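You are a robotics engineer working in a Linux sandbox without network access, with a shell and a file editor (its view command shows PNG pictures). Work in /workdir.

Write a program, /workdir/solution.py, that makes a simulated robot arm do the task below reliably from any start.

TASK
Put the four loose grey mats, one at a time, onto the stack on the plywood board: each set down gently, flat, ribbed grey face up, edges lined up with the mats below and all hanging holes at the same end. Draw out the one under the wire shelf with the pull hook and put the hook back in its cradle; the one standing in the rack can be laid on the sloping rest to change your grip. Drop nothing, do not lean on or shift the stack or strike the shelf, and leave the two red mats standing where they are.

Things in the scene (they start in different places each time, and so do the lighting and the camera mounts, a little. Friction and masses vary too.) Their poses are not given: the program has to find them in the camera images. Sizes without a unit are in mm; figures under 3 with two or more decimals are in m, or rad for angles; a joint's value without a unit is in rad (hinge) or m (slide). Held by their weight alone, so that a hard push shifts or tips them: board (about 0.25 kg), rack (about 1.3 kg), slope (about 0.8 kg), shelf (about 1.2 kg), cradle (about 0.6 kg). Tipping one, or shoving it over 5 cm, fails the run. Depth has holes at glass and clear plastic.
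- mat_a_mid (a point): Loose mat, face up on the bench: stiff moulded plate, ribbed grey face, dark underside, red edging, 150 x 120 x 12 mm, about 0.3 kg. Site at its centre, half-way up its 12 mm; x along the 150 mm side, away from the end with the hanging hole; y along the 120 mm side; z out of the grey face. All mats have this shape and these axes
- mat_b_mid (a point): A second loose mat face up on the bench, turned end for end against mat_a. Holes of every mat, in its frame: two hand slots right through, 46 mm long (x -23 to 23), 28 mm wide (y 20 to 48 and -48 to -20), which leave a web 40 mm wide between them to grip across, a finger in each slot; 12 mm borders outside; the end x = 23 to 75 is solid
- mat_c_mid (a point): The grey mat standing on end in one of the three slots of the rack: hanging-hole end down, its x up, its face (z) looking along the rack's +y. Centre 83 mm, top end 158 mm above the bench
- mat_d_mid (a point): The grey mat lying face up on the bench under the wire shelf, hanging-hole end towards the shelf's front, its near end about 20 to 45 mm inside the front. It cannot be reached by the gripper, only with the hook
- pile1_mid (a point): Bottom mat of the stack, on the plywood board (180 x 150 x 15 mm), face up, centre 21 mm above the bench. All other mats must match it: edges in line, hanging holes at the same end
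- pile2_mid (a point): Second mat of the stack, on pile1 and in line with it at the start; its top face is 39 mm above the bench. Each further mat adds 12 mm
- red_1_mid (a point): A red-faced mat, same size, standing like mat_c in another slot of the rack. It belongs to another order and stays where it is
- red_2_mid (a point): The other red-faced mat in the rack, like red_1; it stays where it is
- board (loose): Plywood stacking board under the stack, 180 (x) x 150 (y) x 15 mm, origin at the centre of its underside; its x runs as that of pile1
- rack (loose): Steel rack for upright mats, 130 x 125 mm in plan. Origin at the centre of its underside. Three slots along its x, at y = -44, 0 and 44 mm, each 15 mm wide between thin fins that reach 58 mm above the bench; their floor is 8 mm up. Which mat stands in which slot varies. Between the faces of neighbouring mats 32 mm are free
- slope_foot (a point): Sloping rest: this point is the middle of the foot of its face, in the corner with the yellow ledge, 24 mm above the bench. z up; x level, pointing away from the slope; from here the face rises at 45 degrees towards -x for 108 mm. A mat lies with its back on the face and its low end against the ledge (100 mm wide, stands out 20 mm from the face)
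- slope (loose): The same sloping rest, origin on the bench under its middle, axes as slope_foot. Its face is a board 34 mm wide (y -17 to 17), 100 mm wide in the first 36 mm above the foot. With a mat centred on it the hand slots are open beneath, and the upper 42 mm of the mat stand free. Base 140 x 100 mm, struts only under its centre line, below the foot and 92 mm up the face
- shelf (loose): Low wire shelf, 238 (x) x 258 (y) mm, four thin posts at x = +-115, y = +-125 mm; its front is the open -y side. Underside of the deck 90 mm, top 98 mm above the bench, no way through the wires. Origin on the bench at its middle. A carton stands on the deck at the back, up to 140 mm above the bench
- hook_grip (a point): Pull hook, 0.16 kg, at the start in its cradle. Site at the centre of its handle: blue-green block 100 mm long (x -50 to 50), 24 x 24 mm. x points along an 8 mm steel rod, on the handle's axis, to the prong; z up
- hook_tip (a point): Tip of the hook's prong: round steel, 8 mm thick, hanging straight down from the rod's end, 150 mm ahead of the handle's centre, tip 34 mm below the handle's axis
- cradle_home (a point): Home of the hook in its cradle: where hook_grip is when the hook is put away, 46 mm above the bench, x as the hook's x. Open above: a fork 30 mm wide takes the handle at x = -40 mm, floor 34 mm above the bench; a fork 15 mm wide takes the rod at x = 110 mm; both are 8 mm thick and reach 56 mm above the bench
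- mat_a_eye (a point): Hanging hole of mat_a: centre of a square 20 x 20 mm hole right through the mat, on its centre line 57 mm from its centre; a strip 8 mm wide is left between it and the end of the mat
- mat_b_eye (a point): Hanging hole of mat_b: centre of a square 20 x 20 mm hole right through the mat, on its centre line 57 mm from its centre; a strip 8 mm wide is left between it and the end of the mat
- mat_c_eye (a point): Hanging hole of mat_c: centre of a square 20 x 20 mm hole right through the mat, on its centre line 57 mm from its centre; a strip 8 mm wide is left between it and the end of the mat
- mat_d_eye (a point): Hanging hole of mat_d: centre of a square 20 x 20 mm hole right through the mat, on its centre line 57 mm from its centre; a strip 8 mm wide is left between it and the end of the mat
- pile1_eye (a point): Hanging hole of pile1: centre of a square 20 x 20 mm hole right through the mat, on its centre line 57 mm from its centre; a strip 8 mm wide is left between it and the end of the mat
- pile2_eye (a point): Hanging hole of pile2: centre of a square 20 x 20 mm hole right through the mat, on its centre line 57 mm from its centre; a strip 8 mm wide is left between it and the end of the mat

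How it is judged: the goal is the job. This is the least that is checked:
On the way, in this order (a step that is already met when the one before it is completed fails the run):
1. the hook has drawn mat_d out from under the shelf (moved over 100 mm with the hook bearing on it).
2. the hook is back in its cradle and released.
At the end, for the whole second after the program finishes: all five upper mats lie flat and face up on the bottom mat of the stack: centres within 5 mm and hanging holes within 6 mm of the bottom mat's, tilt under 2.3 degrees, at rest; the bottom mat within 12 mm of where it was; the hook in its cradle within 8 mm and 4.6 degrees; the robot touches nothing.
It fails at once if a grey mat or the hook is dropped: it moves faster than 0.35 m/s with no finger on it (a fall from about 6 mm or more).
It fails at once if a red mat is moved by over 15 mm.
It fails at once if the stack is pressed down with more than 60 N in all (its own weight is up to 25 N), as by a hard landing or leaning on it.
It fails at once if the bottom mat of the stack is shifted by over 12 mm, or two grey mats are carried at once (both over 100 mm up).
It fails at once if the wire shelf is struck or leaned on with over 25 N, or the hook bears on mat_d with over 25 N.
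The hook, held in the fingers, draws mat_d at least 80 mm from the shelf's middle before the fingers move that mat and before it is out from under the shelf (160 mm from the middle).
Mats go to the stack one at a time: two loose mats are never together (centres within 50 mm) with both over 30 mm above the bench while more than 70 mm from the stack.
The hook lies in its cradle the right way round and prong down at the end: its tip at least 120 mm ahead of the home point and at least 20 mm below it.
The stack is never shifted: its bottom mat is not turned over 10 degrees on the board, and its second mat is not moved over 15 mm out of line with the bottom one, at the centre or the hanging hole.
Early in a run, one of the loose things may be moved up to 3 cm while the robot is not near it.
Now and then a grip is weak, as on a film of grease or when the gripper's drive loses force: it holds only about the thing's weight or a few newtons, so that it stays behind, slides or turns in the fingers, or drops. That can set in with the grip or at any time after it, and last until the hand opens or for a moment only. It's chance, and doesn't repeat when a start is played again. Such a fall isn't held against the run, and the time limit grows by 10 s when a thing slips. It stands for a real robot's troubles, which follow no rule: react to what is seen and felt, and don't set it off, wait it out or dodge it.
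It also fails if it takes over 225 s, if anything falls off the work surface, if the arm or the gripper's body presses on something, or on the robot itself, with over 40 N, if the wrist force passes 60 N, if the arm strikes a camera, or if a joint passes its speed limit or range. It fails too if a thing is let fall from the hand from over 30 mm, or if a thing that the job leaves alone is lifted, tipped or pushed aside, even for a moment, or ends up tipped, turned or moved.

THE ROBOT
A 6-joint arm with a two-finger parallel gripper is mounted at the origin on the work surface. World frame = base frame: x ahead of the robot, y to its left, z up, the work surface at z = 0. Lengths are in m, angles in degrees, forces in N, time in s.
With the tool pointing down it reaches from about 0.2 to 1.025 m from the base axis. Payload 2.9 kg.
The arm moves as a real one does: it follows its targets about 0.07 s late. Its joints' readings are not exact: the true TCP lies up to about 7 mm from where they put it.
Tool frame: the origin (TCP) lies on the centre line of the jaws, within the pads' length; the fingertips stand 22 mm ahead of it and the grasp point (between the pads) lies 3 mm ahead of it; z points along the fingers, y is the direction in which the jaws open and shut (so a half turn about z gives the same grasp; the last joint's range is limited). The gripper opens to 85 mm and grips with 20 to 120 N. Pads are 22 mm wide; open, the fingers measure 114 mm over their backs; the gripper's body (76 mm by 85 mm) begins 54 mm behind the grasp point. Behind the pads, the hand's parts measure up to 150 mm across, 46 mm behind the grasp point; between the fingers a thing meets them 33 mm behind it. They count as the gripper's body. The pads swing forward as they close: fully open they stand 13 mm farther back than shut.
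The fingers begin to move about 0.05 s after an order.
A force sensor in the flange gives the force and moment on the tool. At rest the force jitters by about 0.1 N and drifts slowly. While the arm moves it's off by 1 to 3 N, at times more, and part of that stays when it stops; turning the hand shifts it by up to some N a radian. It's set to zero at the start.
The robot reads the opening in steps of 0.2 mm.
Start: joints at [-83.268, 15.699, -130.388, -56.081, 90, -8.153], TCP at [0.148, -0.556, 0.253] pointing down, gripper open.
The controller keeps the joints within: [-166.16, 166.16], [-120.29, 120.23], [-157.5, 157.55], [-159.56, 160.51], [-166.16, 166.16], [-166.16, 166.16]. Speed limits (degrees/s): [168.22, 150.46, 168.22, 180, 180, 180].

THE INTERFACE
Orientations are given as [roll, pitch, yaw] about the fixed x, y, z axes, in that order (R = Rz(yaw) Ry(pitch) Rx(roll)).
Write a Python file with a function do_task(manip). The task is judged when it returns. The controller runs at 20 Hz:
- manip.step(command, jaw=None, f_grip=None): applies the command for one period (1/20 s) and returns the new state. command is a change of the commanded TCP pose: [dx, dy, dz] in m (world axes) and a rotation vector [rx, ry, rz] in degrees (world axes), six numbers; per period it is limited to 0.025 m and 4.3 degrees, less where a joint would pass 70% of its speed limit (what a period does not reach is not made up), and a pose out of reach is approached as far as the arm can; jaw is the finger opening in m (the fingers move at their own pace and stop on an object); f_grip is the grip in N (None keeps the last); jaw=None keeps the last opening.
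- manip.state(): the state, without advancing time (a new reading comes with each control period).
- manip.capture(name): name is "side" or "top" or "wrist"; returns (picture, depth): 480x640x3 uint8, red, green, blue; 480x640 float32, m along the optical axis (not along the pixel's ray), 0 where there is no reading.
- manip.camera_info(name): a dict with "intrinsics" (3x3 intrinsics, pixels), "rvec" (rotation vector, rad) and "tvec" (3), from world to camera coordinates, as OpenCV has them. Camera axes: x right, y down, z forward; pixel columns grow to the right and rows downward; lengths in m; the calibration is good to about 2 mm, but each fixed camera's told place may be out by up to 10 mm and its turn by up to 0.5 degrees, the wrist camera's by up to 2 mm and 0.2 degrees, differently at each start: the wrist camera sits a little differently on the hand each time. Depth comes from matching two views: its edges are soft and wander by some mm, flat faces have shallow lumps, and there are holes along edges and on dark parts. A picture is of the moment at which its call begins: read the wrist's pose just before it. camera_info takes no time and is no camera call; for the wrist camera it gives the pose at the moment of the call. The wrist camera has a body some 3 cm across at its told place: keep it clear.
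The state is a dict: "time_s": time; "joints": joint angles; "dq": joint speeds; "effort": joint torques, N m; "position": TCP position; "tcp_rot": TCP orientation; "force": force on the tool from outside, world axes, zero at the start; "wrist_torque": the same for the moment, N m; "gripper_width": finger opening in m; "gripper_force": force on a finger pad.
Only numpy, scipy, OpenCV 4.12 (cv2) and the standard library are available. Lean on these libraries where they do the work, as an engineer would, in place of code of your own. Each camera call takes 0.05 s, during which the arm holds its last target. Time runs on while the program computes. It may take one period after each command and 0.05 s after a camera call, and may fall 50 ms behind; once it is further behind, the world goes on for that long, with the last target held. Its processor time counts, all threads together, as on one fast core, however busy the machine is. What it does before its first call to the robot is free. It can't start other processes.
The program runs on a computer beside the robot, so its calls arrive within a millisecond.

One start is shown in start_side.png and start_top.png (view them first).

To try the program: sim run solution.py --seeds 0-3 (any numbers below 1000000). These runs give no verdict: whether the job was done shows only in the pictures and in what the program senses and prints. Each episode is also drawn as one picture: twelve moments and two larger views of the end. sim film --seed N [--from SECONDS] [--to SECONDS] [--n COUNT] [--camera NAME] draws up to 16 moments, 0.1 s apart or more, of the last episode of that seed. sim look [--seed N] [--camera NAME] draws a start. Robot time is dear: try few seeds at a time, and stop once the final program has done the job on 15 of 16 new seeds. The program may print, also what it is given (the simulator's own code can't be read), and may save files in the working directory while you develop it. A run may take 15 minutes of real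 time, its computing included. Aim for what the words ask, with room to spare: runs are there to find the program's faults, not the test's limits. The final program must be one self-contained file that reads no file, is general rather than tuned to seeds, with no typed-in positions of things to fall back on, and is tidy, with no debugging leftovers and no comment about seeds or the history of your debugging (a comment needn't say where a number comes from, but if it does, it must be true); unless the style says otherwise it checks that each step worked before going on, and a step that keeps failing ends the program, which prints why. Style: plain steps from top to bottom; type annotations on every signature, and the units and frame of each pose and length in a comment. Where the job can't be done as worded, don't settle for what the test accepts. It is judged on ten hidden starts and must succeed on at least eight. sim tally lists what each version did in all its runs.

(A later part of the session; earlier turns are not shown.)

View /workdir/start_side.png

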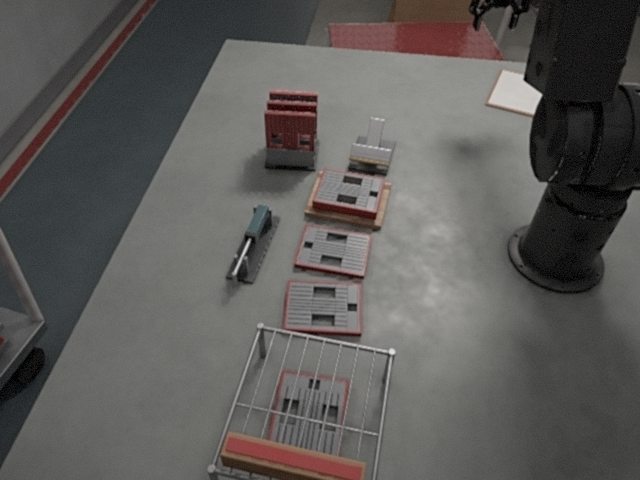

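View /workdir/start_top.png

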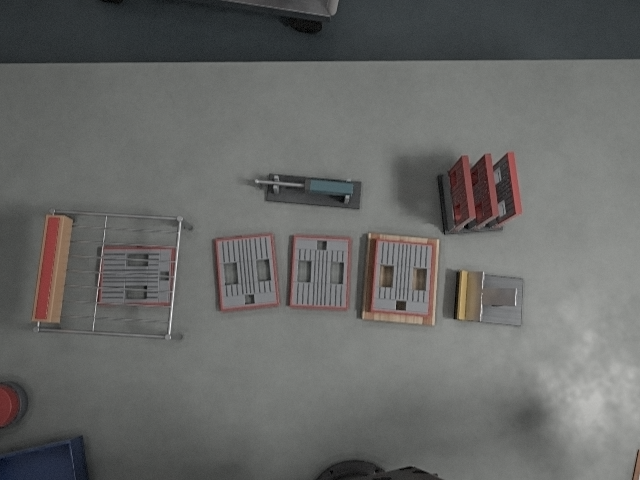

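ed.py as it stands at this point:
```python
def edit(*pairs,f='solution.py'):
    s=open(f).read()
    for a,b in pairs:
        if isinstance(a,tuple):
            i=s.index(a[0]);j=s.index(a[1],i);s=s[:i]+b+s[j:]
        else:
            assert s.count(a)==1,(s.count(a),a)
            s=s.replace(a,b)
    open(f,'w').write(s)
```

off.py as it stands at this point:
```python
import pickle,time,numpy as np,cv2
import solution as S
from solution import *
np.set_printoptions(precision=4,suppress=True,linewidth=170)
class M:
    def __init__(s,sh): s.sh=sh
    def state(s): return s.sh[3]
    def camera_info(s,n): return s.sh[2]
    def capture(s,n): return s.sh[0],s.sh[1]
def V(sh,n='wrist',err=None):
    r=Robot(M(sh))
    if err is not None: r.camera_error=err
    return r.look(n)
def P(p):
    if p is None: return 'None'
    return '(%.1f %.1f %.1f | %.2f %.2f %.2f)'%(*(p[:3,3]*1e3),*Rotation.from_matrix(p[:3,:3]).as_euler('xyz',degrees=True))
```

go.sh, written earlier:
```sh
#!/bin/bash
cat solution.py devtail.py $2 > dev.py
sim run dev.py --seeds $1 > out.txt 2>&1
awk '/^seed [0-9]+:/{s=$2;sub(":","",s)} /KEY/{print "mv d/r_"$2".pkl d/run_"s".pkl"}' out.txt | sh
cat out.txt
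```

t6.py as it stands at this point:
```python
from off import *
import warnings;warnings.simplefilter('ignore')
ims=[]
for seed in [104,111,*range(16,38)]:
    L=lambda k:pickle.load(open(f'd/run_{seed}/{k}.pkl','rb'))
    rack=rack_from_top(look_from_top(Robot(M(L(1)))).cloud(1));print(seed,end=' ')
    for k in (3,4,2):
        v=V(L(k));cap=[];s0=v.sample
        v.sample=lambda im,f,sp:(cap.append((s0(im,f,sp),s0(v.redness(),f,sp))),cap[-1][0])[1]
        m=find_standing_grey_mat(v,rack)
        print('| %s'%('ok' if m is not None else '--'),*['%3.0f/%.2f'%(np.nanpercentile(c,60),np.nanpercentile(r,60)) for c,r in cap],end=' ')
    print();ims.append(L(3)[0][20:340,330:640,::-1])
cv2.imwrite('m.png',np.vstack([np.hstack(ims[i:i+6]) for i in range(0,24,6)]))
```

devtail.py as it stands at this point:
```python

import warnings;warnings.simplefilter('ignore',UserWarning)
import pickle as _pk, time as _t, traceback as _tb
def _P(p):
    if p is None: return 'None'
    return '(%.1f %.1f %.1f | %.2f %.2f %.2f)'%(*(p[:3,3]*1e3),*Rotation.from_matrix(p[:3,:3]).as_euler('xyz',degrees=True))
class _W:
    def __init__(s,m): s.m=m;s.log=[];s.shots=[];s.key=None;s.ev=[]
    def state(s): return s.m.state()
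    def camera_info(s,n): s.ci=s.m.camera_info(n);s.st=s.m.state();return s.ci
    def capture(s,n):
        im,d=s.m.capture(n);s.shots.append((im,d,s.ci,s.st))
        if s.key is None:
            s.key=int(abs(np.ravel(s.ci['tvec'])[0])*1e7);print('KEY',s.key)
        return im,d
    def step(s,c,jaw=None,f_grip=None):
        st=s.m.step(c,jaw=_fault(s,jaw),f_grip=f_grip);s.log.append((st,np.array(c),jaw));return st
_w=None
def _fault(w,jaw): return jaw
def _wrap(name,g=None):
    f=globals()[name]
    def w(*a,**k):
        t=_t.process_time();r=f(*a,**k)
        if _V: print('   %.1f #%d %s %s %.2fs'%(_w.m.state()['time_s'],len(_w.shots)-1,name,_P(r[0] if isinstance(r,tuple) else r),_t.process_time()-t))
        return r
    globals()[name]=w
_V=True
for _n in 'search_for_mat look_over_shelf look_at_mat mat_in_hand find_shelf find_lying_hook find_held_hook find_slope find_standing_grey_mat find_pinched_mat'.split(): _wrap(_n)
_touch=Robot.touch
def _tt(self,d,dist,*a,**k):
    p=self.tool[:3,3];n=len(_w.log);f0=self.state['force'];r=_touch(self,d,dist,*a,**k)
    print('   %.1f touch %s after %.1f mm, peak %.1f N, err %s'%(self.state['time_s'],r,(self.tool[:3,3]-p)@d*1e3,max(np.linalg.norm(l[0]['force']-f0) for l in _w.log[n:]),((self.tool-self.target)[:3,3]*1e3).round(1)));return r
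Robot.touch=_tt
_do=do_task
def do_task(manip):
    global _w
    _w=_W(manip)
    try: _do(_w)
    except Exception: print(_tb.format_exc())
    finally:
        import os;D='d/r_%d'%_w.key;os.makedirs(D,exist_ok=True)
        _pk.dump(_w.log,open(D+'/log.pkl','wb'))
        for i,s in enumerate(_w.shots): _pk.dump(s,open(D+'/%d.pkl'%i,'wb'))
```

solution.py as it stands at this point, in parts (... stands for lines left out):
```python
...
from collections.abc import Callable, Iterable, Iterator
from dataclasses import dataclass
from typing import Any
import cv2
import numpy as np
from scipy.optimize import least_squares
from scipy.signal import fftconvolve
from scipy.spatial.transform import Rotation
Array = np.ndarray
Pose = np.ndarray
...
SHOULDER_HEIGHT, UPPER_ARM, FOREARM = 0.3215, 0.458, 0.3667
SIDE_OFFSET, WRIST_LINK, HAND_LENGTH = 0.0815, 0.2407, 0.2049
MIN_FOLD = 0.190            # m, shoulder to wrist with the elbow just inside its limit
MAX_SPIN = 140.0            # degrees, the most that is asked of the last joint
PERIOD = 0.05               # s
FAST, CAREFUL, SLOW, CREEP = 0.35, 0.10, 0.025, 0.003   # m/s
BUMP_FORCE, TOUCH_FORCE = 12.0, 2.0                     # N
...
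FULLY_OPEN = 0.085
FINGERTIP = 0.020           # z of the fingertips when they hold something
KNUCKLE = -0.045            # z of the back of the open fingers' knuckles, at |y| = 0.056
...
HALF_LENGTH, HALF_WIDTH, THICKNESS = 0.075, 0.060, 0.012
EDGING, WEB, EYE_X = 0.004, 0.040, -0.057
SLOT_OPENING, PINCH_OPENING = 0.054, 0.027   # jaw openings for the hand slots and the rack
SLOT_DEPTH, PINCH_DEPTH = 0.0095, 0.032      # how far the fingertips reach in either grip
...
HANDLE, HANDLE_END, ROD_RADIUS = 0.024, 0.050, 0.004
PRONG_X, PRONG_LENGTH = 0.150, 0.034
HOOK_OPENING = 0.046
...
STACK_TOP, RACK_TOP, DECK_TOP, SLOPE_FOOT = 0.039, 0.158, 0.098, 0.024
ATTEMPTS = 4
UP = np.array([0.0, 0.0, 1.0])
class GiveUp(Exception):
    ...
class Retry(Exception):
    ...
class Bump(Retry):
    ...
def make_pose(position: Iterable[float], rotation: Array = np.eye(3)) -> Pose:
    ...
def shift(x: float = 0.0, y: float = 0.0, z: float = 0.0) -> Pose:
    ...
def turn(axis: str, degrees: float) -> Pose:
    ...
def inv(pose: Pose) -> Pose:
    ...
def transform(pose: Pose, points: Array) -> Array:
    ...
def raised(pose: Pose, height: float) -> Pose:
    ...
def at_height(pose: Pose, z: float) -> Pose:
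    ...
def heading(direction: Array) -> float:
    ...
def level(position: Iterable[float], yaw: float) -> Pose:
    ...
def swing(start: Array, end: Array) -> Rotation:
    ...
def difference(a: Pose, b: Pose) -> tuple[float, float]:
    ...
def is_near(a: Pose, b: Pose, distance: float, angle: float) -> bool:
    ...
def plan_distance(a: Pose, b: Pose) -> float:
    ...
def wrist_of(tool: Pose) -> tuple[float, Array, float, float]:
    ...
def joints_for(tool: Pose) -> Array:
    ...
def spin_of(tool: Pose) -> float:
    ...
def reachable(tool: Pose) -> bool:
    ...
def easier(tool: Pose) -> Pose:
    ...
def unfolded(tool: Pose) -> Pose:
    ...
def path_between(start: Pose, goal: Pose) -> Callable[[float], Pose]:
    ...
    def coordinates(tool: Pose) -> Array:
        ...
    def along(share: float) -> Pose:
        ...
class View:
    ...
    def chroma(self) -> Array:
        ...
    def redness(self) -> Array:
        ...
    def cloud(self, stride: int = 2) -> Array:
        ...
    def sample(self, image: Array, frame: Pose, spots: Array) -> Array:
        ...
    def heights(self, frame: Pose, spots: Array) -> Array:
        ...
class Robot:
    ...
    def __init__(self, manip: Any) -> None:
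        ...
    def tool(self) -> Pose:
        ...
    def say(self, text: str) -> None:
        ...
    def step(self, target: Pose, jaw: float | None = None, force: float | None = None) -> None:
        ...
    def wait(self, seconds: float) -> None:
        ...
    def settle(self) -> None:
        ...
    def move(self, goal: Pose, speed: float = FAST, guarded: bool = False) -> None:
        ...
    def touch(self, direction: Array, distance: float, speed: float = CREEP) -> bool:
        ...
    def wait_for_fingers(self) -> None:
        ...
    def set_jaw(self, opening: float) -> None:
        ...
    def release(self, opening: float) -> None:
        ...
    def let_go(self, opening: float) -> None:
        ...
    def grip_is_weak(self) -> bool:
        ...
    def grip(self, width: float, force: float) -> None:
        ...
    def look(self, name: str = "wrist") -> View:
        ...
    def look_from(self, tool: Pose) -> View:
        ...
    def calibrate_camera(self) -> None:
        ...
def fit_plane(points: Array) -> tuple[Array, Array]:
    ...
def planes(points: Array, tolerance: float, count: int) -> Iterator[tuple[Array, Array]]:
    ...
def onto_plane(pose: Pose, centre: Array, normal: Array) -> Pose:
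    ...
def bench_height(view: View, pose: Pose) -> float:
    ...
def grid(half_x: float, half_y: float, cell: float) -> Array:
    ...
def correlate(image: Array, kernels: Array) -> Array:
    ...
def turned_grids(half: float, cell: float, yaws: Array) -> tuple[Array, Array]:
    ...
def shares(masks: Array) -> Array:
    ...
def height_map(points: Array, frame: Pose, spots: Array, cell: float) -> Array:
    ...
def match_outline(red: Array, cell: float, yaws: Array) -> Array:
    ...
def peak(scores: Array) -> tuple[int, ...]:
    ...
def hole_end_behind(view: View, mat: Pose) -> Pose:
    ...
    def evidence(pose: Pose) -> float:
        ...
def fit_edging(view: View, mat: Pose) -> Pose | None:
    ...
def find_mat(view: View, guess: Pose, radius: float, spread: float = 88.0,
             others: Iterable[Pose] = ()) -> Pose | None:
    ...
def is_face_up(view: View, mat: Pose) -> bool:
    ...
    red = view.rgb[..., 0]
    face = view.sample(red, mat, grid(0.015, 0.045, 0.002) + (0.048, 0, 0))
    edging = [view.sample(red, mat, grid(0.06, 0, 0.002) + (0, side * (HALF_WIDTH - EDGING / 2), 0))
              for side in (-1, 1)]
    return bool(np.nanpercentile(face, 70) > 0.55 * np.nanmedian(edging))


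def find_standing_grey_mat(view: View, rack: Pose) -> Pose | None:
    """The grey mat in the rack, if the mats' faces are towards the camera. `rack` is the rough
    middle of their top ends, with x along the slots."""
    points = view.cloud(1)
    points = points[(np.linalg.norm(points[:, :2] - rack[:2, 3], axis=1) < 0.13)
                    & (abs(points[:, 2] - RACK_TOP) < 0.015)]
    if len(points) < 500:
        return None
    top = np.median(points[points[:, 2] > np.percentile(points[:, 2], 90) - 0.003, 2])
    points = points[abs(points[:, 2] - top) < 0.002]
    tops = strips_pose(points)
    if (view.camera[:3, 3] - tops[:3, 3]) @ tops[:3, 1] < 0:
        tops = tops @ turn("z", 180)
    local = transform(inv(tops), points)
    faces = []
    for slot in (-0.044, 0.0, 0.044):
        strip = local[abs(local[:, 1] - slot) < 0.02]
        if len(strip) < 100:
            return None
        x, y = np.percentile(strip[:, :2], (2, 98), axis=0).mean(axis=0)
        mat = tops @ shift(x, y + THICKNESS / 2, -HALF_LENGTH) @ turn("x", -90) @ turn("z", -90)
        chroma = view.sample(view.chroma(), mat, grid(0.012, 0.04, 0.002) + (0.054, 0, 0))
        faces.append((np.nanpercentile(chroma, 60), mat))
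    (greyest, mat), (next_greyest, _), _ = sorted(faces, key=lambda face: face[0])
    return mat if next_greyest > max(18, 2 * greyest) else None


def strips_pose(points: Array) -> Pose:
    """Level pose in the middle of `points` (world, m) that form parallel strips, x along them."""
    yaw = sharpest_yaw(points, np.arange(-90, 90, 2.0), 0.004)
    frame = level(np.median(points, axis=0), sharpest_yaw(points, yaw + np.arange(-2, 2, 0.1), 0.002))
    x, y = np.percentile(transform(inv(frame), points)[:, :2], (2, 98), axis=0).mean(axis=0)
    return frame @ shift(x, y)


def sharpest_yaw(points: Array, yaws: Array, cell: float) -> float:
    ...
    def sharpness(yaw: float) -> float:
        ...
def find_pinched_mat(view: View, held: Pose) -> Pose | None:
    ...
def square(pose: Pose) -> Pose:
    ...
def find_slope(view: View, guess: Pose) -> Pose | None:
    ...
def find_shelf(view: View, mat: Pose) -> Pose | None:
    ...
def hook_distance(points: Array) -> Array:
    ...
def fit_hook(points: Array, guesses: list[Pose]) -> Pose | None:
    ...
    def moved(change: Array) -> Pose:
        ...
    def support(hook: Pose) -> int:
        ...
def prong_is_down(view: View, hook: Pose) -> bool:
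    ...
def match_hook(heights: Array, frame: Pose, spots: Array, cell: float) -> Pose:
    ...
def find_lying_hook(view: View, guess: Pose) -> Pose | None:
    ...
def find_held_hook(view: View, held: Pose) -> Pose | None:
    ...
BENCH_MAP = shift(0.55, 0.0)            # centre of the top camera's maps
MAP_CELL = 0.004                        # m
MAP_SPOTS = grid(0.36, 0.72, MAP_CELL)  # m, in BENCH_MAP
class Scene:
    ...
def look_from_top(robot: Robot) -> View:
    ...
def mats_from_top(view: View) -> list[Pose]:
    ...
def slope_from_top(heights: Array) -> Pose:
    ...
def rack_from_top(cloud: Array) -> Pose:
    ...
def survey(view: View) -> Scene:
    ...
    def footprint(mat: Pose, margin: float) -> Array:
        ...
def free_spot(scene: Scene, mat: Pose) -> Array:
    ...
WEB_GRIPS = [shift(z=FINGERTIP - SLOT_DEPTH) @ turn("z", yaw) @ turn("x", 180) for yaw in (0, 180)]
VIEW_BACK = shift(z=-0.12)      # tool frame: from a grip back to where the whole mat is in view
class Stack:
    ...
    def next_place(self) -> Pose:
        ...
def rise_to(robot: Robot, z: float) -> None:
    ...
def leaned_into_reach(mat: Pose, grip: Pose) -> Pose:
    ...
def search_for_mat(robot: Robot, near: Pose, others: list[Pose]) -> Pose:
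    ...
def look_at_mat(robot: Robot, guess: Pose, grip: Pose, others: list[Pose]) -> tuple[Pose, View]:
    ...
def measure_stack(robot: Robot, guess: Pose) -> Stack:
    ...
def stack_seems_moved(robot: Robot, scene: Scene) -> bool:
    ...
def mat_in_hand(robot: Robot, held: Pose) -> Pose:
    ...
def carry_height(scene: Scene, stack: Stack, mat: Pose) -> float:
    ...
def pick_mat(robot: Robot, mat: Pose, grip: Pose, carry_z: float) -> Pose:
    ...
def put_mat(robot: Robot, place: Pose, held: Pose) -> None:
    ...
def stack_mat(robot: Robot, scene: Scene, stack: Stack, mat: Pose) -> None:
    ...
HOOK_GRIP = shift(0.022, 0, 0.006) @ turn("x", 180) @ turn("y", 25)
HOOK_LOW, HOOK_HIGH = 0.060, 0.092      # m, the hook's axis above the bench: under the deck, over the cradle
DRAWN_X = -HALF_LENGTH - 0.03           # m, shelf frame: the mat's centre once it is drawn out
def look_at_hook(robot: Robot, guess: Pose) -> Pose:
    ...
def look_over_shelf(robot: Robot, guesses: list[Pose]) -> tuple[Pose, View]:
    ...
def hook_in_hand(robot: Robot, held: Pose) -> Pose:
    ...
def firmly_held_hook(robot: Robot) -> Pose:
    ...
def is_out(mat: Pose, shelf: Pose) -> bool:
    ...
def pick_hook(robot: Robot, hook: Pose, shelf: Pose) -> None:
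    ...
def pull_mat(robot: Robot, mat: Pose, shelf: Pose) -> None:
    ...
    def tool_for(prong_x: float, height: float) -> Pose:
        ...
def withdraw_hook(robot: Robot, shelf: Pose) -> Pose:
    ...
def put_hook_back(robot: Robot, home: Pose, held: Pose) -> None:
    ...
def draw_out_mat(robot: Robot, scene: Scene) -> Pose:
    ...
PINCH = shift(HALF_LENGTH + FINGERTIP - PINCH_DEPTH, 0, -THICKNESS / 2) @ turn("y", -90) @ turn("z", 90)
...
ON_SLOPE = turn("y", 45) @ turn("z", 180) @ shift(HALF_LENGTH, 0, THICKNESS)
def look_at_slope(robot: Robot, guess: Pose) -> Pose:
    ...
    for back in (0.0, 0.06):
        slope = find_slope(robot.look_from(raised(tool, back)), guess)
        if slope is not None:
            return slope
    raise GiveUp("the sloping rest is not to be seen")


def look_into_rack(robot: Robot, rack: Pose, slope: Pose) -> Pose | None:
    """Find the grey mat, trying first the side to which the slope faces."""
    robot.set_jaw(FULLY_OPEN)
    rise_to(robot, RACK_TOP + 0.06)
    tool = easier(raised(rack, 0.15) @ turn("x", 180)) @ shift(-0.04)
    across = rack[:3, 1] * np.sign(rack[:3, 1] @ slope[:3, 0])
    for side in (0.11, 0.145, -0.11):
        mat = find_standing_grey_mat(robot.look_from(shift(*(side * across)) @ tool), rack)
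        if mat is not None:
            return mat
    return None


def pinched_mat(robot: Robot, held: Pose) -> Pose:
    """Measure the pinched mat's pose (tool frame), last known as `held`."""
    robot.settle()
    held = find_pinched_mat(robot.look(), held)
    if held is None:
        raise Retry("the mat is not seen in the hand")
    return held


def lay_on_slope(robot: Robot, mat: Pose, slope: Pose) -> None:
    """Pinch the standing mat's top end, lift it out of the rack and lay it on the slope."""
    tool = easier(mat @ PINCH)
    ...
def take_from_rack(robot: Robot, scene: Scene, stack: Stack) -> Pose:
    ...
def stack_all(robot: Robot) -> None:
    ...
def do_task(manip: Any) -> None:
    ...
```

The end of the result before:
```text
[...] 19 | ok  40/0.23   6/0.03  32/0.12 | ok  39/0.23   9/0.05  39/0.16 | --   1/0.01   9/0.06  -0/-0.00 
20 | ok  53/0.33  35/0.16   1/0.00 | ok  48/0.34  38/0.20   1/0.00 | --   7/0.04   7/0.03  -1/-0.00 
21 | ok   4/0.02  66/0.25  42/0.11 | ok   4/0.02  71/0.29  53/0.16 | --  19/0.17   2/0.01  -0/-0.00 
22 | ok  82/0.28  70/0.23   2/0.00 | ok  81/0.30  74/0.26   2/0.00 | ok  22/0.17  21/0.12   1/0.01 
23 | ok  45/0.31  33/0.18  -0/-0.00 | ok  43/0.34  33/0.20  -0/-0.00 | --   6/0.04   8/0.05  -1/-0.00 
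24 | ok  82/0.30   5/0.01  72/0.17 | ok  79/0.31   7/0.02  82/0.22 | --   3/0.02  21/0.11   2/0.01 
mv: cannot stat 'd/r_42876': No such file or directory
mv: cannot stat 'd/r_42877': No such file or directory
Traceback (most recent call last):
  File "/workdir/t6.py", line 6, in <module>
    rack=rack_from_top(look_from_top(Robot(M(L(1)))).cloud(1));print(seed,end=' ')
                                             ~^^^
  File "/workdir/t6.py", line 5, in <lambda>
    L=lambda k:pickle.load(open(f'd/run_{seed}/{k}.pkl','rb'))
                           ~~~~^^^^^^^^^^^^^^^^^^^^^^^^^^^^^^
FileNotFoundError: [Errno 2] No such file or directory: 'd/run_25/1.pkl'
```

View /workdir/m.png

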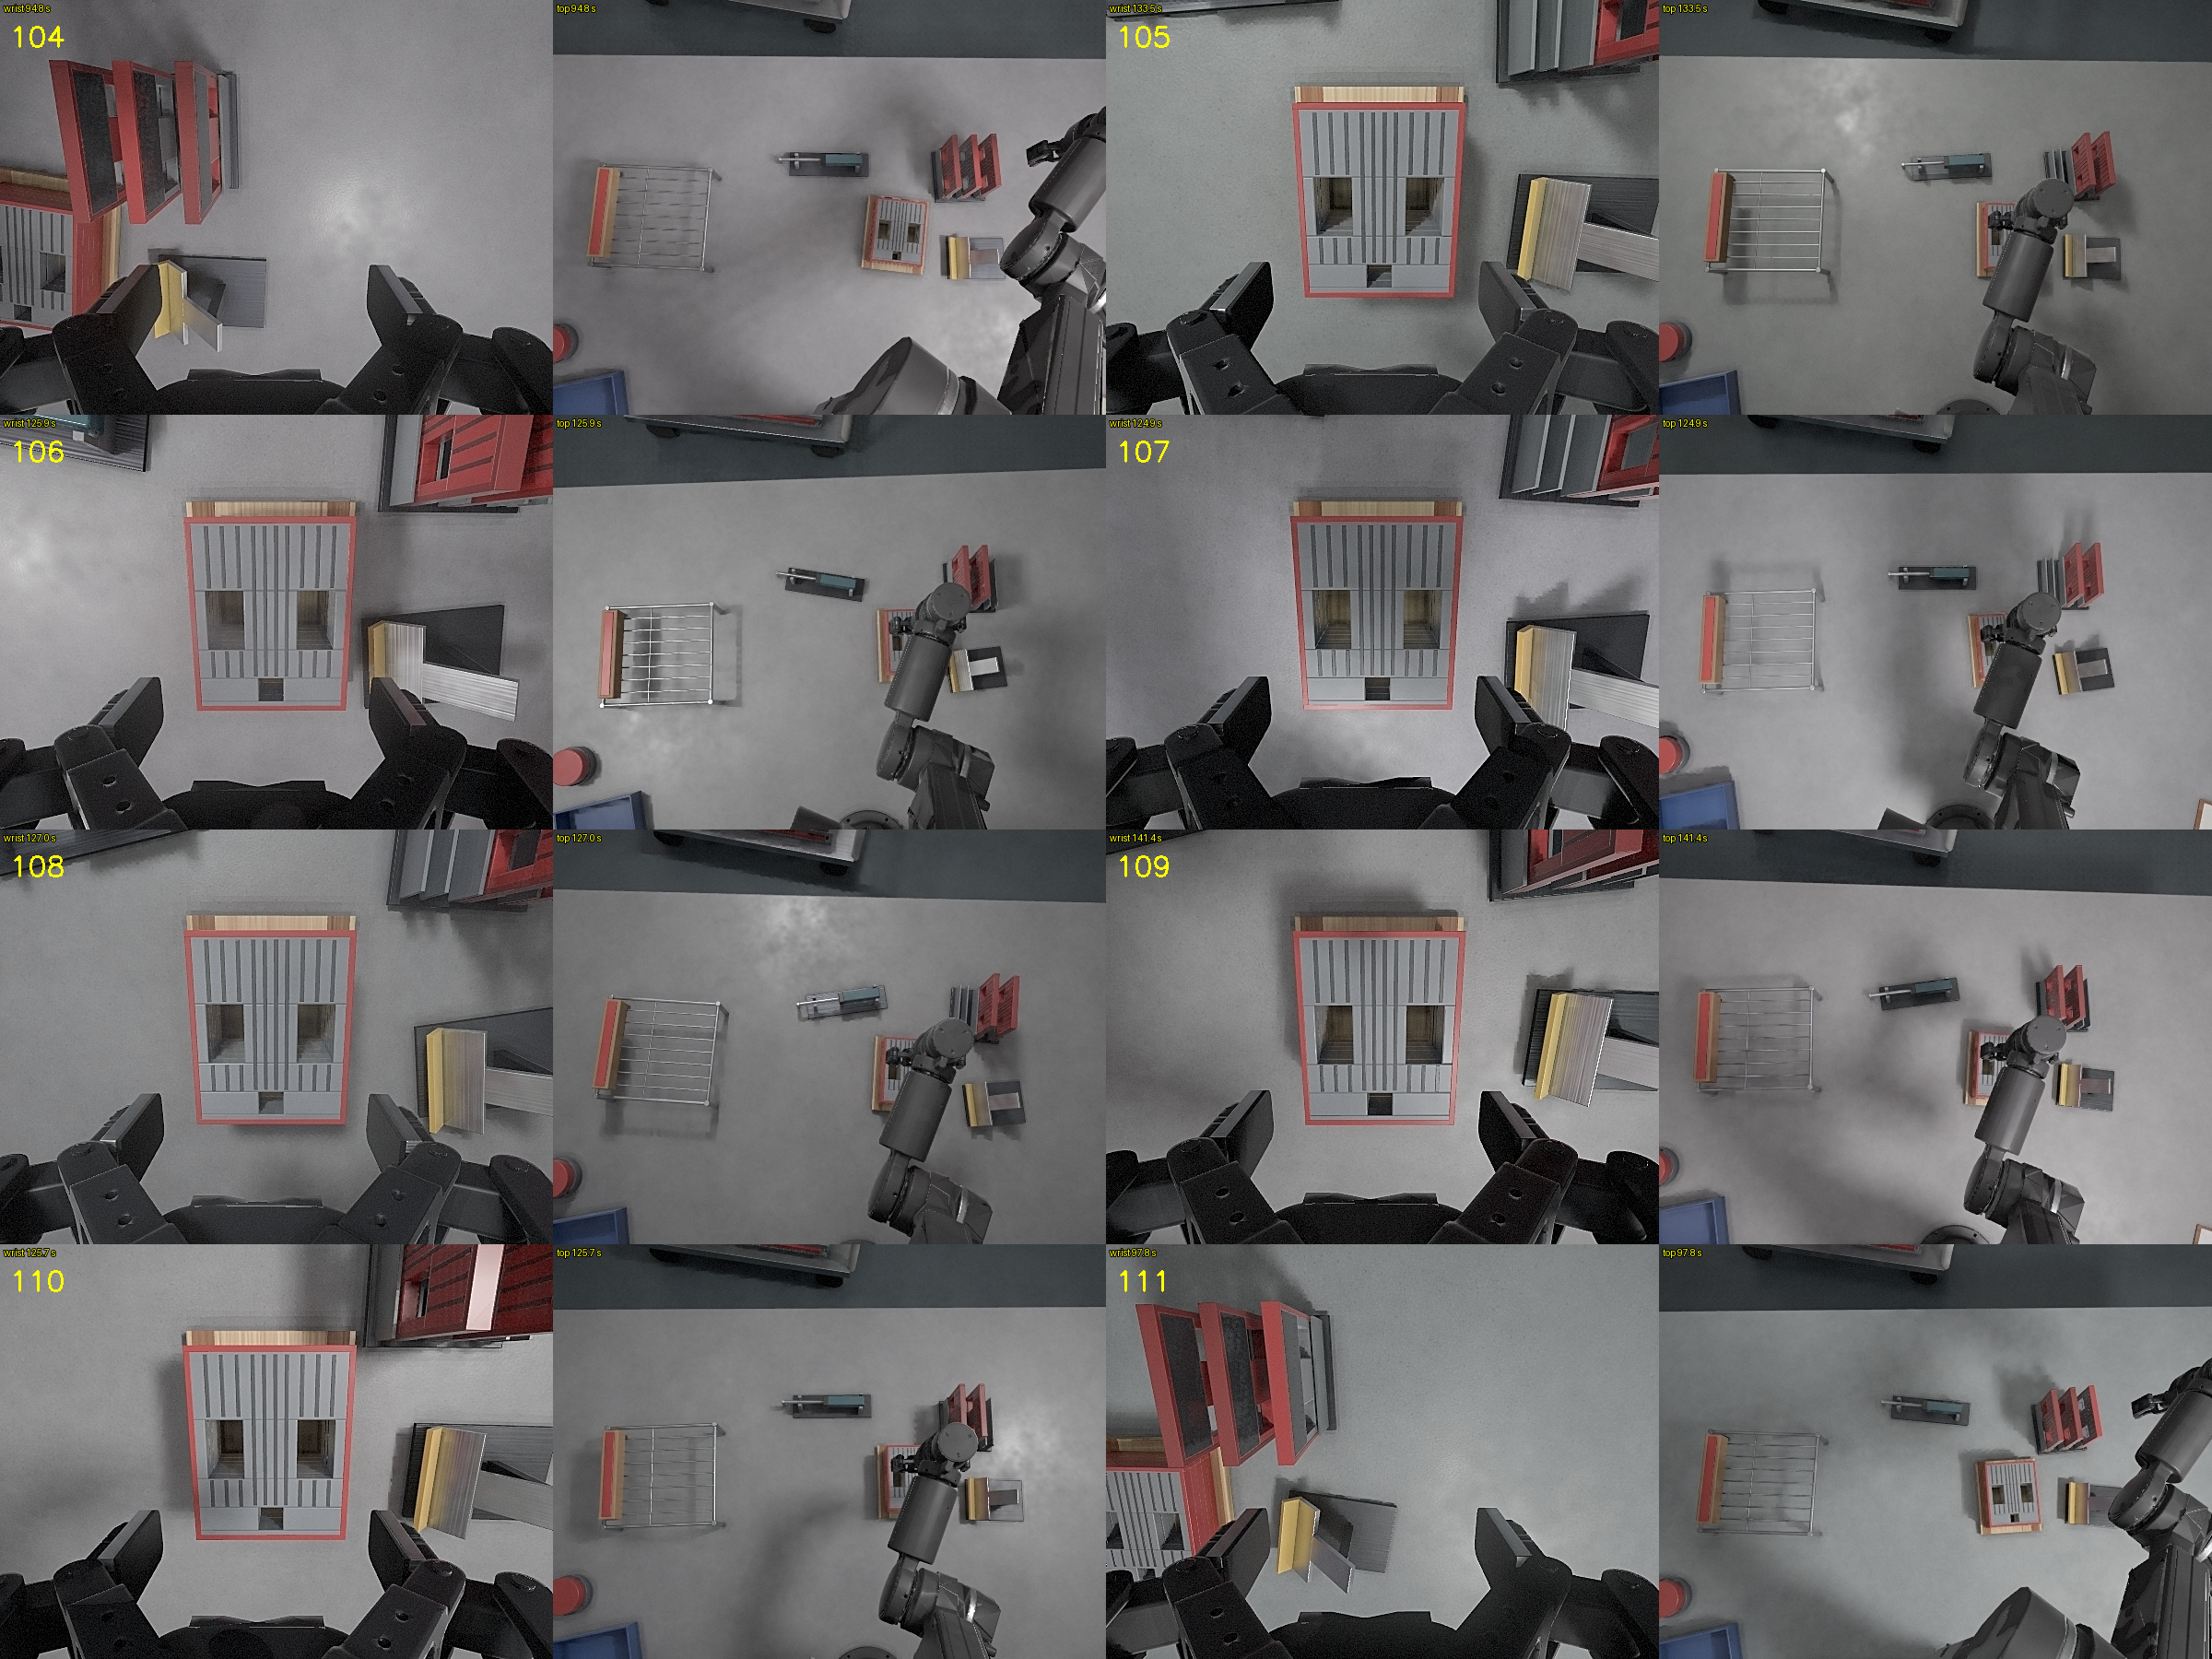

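```bash
cd /workdir; sed -i 's/^    L=lambda/    if not os.path.exists(f"d\/run_{seed}\/4.pkl"): continue\n    L=lambda/; s/^ims=\[\]/import os;ims=[]/; s/range(0,24,6)/range(0,18,6)/' t6.py; python3 t6.py | tail -12
```

View /workdir/m.png

```text
24 | ok  82/0.30   5/0.01  72/0.17 | ok  79/0.31   7/0.02  82/0.22 | --   3/0.02  21/0.11   2/0.01 
26 | ok  48/0.24   4/0.02  25/0.08 | ok  58/0.27   7/0.03  32/0.11 | --   0/0.00  17/0.14  -0/-0.00 
27 | ok   4/0.02  47/0.20  34/0.10 | ok   4/0.02  51/0.25  41/0.13 | --  16/0.16   1/0.01   2/0.01 
28 | ok  11/0.06  44/0.21  30/0.11 | ok  11/0.06  49/0.28  34/0.13 | --   7/0.04   1/0.00  -2/-0.00 
29 | ok   4/0.01  72/0.25  59/0.14 | ok   4/0.01  77/0.28  73/0.19 | --  24/0.21   1/0.01   1/0.00 
30 | ok  43/0.28  27/0.13  -2/-0.01 | ok  45/0.30  34/0.18  -2/-0.01 | --   4/0.02   8/0.04  -4/-0.01 
31 | ok  40/0.30  28/0.16   4/0.01 | ok  41/0.34  30/0.20   3/0.01 | --   9/0.09  10/0.08   3/0.01 
32 | ok   5/0.02  61/0.26  62/0.15 | ok   5/0.03  60/0.30  60/0.18 | --  17/0.15   1/0.01   3/0.01 
33 | ok  57/0.27   4/0.01  52/0.13 | ok  42/0.29   5/0.02  63/0.18 | --   2/0.01  20/0.11  -2/-0.01 
34 | ok  51/0.32  32/0.15   3/0.01 | ok  48/0.35  35/0.18   3/0.01 | --   6/0.04  10/0.05   2/0.01 
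35 | ok  41/0.22   4/0.02  21/0.06 | ok  42/0.24   6/0.03  27/0.10 | --   1/0.01  14/0.13  -2/-0.01 
36 | ok   7/0.03  62/0.23  58/0.13 | ok   6/0.03  66/0.29  73/0.19 | --  20/0.16   1/0.01   1/0.00
```

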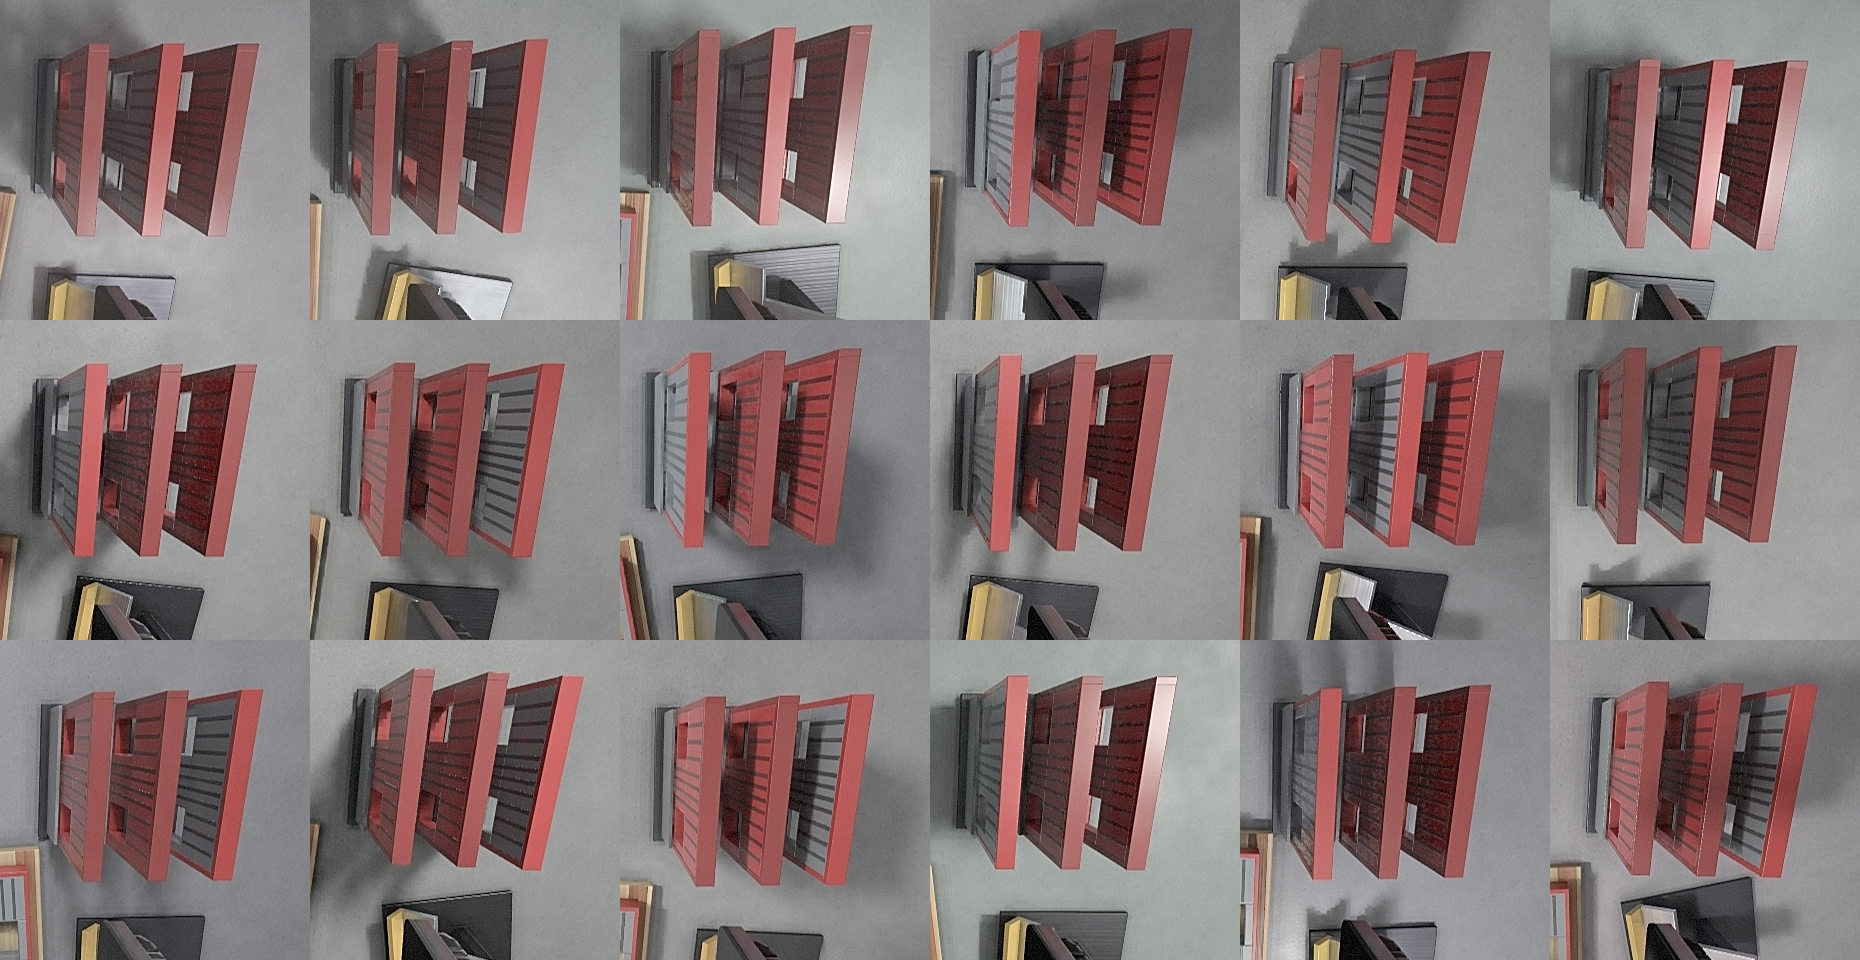

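```bash
cd /workdir; cat > e.py <<'E'
from ed import edit
edit((("def find_standing_grey_mat","def strips_pose"),'''def find_standing_mats(view: View, rack: Pose) -> list[Pose]:
    """The three mats in the rack, from their top ends, taken to face along `rack`'s y; none unless
    all three are seen. `rack` is the rough middle of the top ends, with x along the slots."""
    points = view.cloud(1)
    points = points[(np.linalg.norm(points[:, :2] - rack[:2, 3], axis=1) < 0.13)
                    & (abs(points[:, 2] - RACK_TOP) < 0.015)]
    if len(points) < 500:
        return []
    top = np.median(points[points[:, 2] > np.percentile(points[:, 2], 90) - 0.003, 2])
    points = points[abs(points[:, 2] - top) < 0.002]
    tops = strips_pose(points)
    if tops[:3, 1] @ rack[:3, 1] < 0:
        tops = tops @ turn("z", 180)
    local = transform(inv(tops), points)
    mats = []
    for slot in (-0.044, 0.0, 0.044):
        strip = local[abs(local[:, 1] - slot) < 0.02]
        if len(strip) < 100:
            return []
        x, y = np.percentile(strip[:, :2], (2, 98), axis=0).mean(axis=0)
        mats.append(tops @ shift(x, y + THICKNESS / 2, -HALF_LENGTH) @ turn("x", -90) @ turn("z", -90))
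    return mats


def grey_one(view: View, mats: list[Pose]) -> Pose | None:
    """Of three standing mats, the one whose face is clearly less red than both others."""
    band = grid(0.007, 0.04, 0.001) + (0.059, 0, 0)     # m, mat frame: just under the top edging
    chromas = [np.nanpercentile(view.sample(view.chroma(), mat, band), 60) for mat in mats]
    least, second, _ = np.argsort(chromas)
    return mats[least] if chromas[second] > max(20, 1.7 * chromas[least]) else None


'''),
(("def look_into_rack","def pinched_mat"),'''def look_into_rack(robot: Robot, rack: Pose, slope: Pose) -> Pose | None:
    """Find the grey mat, trying first the side to which the slope faces. The mats are measured from
    above, but their colour is read from a slant: seen at a graze, a face mirrors its neighbour."""
    robot.set_jaw(FULLY_OPEN)
    rise_to(robot, RACK_TOP + 0.06)
    above = easier(raised(rack, 0.15) @ turn("x", 180)) @ shift(-0.04)
    view = robot.look_from(above)
    for side in sorted((rack, rack @ turn("z", 180)), key=lambda side: -side[:3, 1] @ slope[:3, 0]):
        mats = find_standing_mats(view, side)
        if not mats:
            return None
        slanted = robot.look_from(side @ turn("x", -40) @ inv(side) @ above)
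        robot.move(above)
        mat = grey_one(slanted, mats)
        if mat is not None:
            return mat
    return None


'''))
edit(("find_standing_grey_mat","grey_one"),("int(abs(np.ravel(s.ci['tvec'])[0])*1e7)","_t.time_ns()%10**12"),f='devtail.py')
E
python3 e.py; cat > only_r.py <<'E'
_g=grey_one
def grey_one(view,mats):
    band = grid(0.007, 0.04, 0.001) + (0.059, 0, 0)
    print('CH',*['%3.0f/%.2f'%tuple(np.nanpercentile(view.sample(i, m, band), 60) for i in (view.chroma(),view.redness())) for m in mats],_g(view,mats) is not None)
def stack_all(robot):
    robot.calibrate_camera()
    scene = survey(look_from_top(robot))
    look_into_rack(robot,scene.rack,scene.slope)
E
sed -i 's/print .mv d\/k.*//' go.sh; for s in 104 111 16 22 26-28 35; do ./go.sh $s only_r.py | grep "CH\|ran\|stopp\|Error\|peaks" | cut -c1-130; done
python3 - <<'E'
import pickle,cv2,numpy as np
ims=[pickle.load(open(f'/workdir/d/run_{s}/{k}.pkl','rb'))[0][...,::-1] for s,k in ((104,2),(104,3),(104,4),(111,3),(16,3),(28,3))]
cv2.imwrite('/workdir/m.png',np.vstack([np.hstack(ims[:3]),np.hstack(ims[3:])]))
E
```

View /workdir/m.png

```text
seed 104: ran (10.18 s, 0.58 s of it while the program computed)
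  peaks (forces smoothed over 0.04 s; joint_speed as a share of its limit): {'wrist_N': 1.38, 'joint_speed': 0.34}
    CH  36/0.19  16/0.09  33/0.15 True
    CH  10/0.07  17/0.11   8/0.03 False
seed 111: ran (10.13 s, 0.43 s of it while the program computed)
  peaks (forces smoothed over 0.04 s; joint_speed as a share of its limit): {'wrist_N': 1.3, 'joint_speed': 0.35}
    CH  11/0.06  37/0.24  29/0.13 True
    CH   8/0.05  10/0.05   6/0.02 False
seed 16: ran (9.81 s, 0.51 s of it while the program computed)
  peaks (forces smoothed over 0.04 s; joint_speed as a share of its limit): {'wrist_N': 1.51, 'joint_speed': 0.36}
    CH  30/0.16  14/0.07  32/0.15 True
    CH   8/0.05  14/0.09   0/0.00 False
seed 22: ran (9.47 s, 0.47 s of it while the program computed)
  peaks (forces smoothed over 0.04 s; joint_speed as a share of its limit): {'wrist_N': 1.7, 'joint_speed': 0.41}
    CH  91/0.30  90/0.29   2/0.00 True
    CH  24/0.20  26/0.20   2/0.01 True
seed 26: ran (9.9 s, 0.35 s of it while the program computed)
  peaks (forces smoothed over 0.04 s; joint_speed as a share of its limit): {'wrist_N': 1.36, 'joint_speed': 0.35}
    CH  72/0.32   3/0.01  61/0.25 True
    CH   2/0.02  14/0.11   1/0.00 False
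seed 27: ran (9.43 s, 0.48 s of it while the program computed)
  peaks (forces smoothed over 0.04 s; joint_speed as a share of its limit): {'wrist_N': 1.68, 'joint_speed': 0.41}
    CH   1/0.01  59/0.27  50/0.18 True
    CH  18/0.21   2/0.01   2/0.01 False
seed 28: ran (9.42 s, 0.37 s of it while the program computed)
  peaks (forces smoothed over 0.04 s; joint_speed as a share of its limit): {'wrist_N': 1.61, 'joint_speed': 0.39}
    CH   6/0.03  54/0.31  43/0.17 True
    CH   5/0.03   1/0.01  -1/-0.00 False
seed 35: ran (9.78 s, 0.48 s of it while the program computed)
  peaks (forces smoothed over 0.04 s; joint_speed as a share of its limit): {'wrist_N': 1.52, 'joint_speed': 0.36}
    CH  50/0.28   5/0.03  43/0.18 True
    CH   3/0.03  15/0.14  -1/-0.01 False
```

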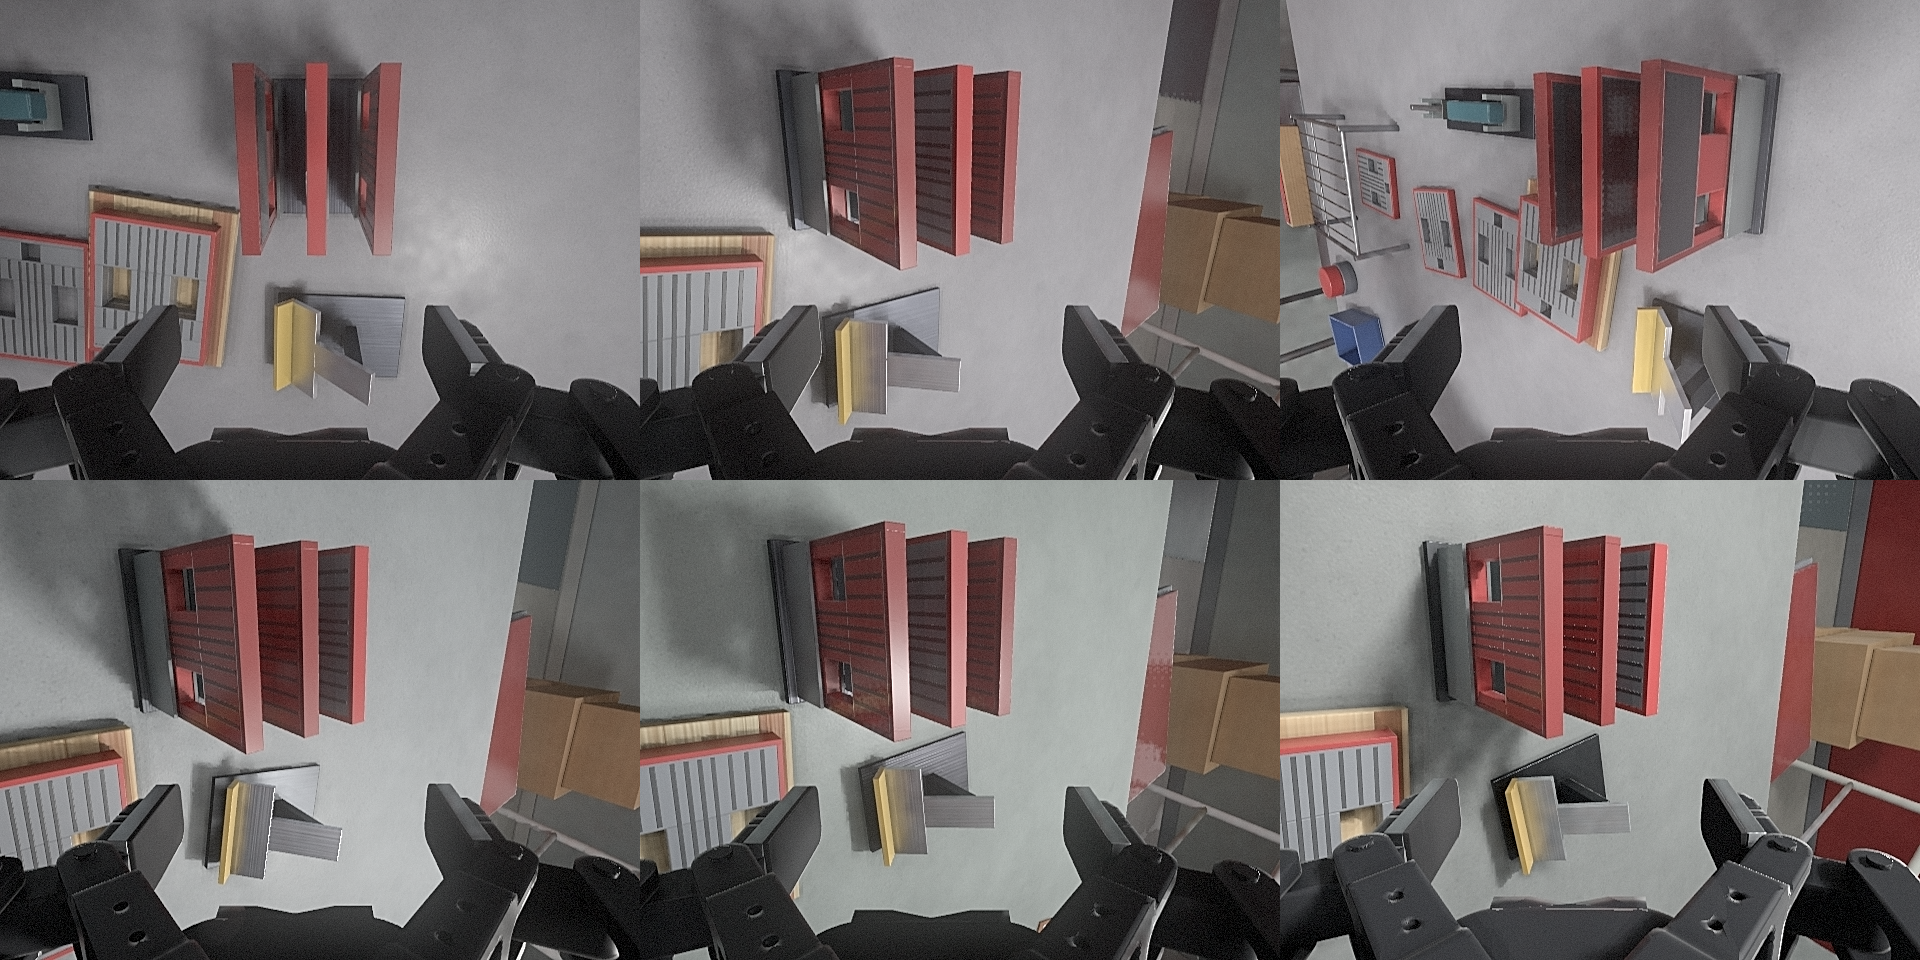

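```bash
cd /workdir; cat > t6.py <<'E'
from off import *
for seed in (104,111,16,22,26,27,28,35):
    L=lambda k:pickle.load(open(f'd/run_{seed}/{k}.pkl','rb'))
    rack=rack_from_top(look_from_top(Robot(M(L(1)))).cloud(1));print(seed,end=' ')
    for k,side in ((3,rack),(4,rack@turn('z',180))):
        mats=find_standing_mats(V(L(2)),side);view=V(L(k))
        band = grid(0.007, 0.04, 0.001) + (0.059, 0, 0)
        o=[]
        for m in mats:
            across=np.nanmean(view.sample(view.rgb[...,0],m,band),axis=0);o.append(np.mean(abs(across[3:]-across[:-3]))/across.mean())
        g=grey_one(view,mats)
        print(np.round(o,3),None if g is None else [m is g for m in mats].index(True),end=' | ')
    print()
E
python3 t6.py
```

```text
104 [0.119 0.14  0.126] 1 | [0.03  0.049 0.011] None | 
111 [0.116 0.134 0.13 ] 0 | [0.023 0.025 0.009] None | 
16 [0.107 0.127 0.124] 1 | [0.027 0.028 0.016] None | 
22 [0.223 0.202 0.221] 2 | [0.028 0.021 0.021] 2 | 
26 [0.226 0.264 0.175] 1 | [0.055 0.055 0.014] None | 
27 [0.28  0.211 0.166] 0 | [0.047 0.045 0.018] None | 
28 [0.285 0.177 0.154] 0 | [0.018 0.029 0.012] None | 
35 [0.207 0.229 0.157] 1 | [0.069 0.089 0.013] None |
```

```bash
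cd /workdir; cat > e.py <<'E'
from ed import edit
edit((("def grey_one","def strips_pose"),'''def grey_one(view: View, mats: list[Pose]) -> Pose | None:
    """Of three standing mats, the one whose face is clearly less red than both others.
    None if the nearest, which is the last, shows its smooth back instead of ribs."""
    band = grid(0.007, 0.04, 0.001) + (0.059, 0, 0)     # m, mat frame: just under the top edging
    across = view.sample(view.rgb[..., 0], mats[-1], band).mean(axis=0)
    ribbed = np.mean(abs(across[3:] - across[:-3])) > 0.055 * across.mean()
    chromas = [np.nanpercentile(view.sample(view.chroma(), mat, band), 60) for mat in mats]
    least, second, _ = np.argsort(chromas)
    return mats[least] if ribbed and chromas[second] > max(15, 1.4 * chromas[least]) else None


'''),
('''        if len(strip) < 100:
            return []
''','''        if len(strip) < len(local) / 4 or not 0.002 < strip[:, 1].std() < 0.006:
            return []
'''))
E
python3 e.py; python3 t6.py; sim run solution.py --seeds 104 | grep -v "picture"; sim run solution.py --seeds 111 | grep -v picture
```

```text
104 [0.119 0.14  0.126] 1 | [0.03  0.049 0.011] None | 
111 [0.116 0.134 0.13 ] 0 | [0.023 0.025 0.009] None | 
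16 [0.107 0.127 0.124] 1 | [0.027 0.028 0.016] None | 
22 [0.223 0.202 0.221] 2 | [0.028 0.021 0.021] None | 
26 [0.226 0.264 0.175] 1 | [0.055 0.055 0.014] None | 
27 [0.28  0.211 0.166] 0 | [0.047 0.045 0.018] None | 
28 [0.285 0.177 0.154] 0 | [0.018 0.029 0.012] None | 
35 [0.207 0.229 0.157] 1 | [0.069 0.089 0.013] None | 
seed 104: ran (126.03 s, 3.33 s of it while the program computed)
  peaks (forces smoothed over 0.04 s; joint_speed as a share of its limit): {'wrist_N': 12.27, 'joint_speed': 0.41}
  printed:
      17.1 s  mat stacked, 0.8 mm and 0.1 degrees out of line
      43.9 s  mat stacked, 1.1 mm and 0.1 degrees out of line
      76.9 s  mat drawn out, hook back in its cradle
      88.7 s  mat stacked, 0.9 mm and 0.0 degrees out of line
     124.6 s  mat stacked, 0.6 mm and 0.1 degrees out of line
     124.6 s  all four mats are on the stack
1 run
seed 111: ran (138.66 s, 3.46 s of it while the program computed)
  peaks (forces smoothed over 0.04 s; joint_speed as a share of its limit): {'wrist_N': 12.84, 'joint_speed': 0.41}
  printed:
       8.9 s  mat: it slipped out of the fingers
      14.6 s  mat: it slipped out of the fingers
      26.5 s  mat stacked, 0.4 mm and 0.1 degrees out of line
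      54.7 s  mat stacked, 0.7 mm and 0.0 degrees out of line
      88.3 s  mat drawn out, hook back in its cradle
     100.2 s  mat stacked, 0.9 mm and 0.0 degrees out of line
     137.2 s  mat stacked, 1.1 mm and 0.1 degrees out of line
     137.2 s  all four mats are on the stack
1 run
```

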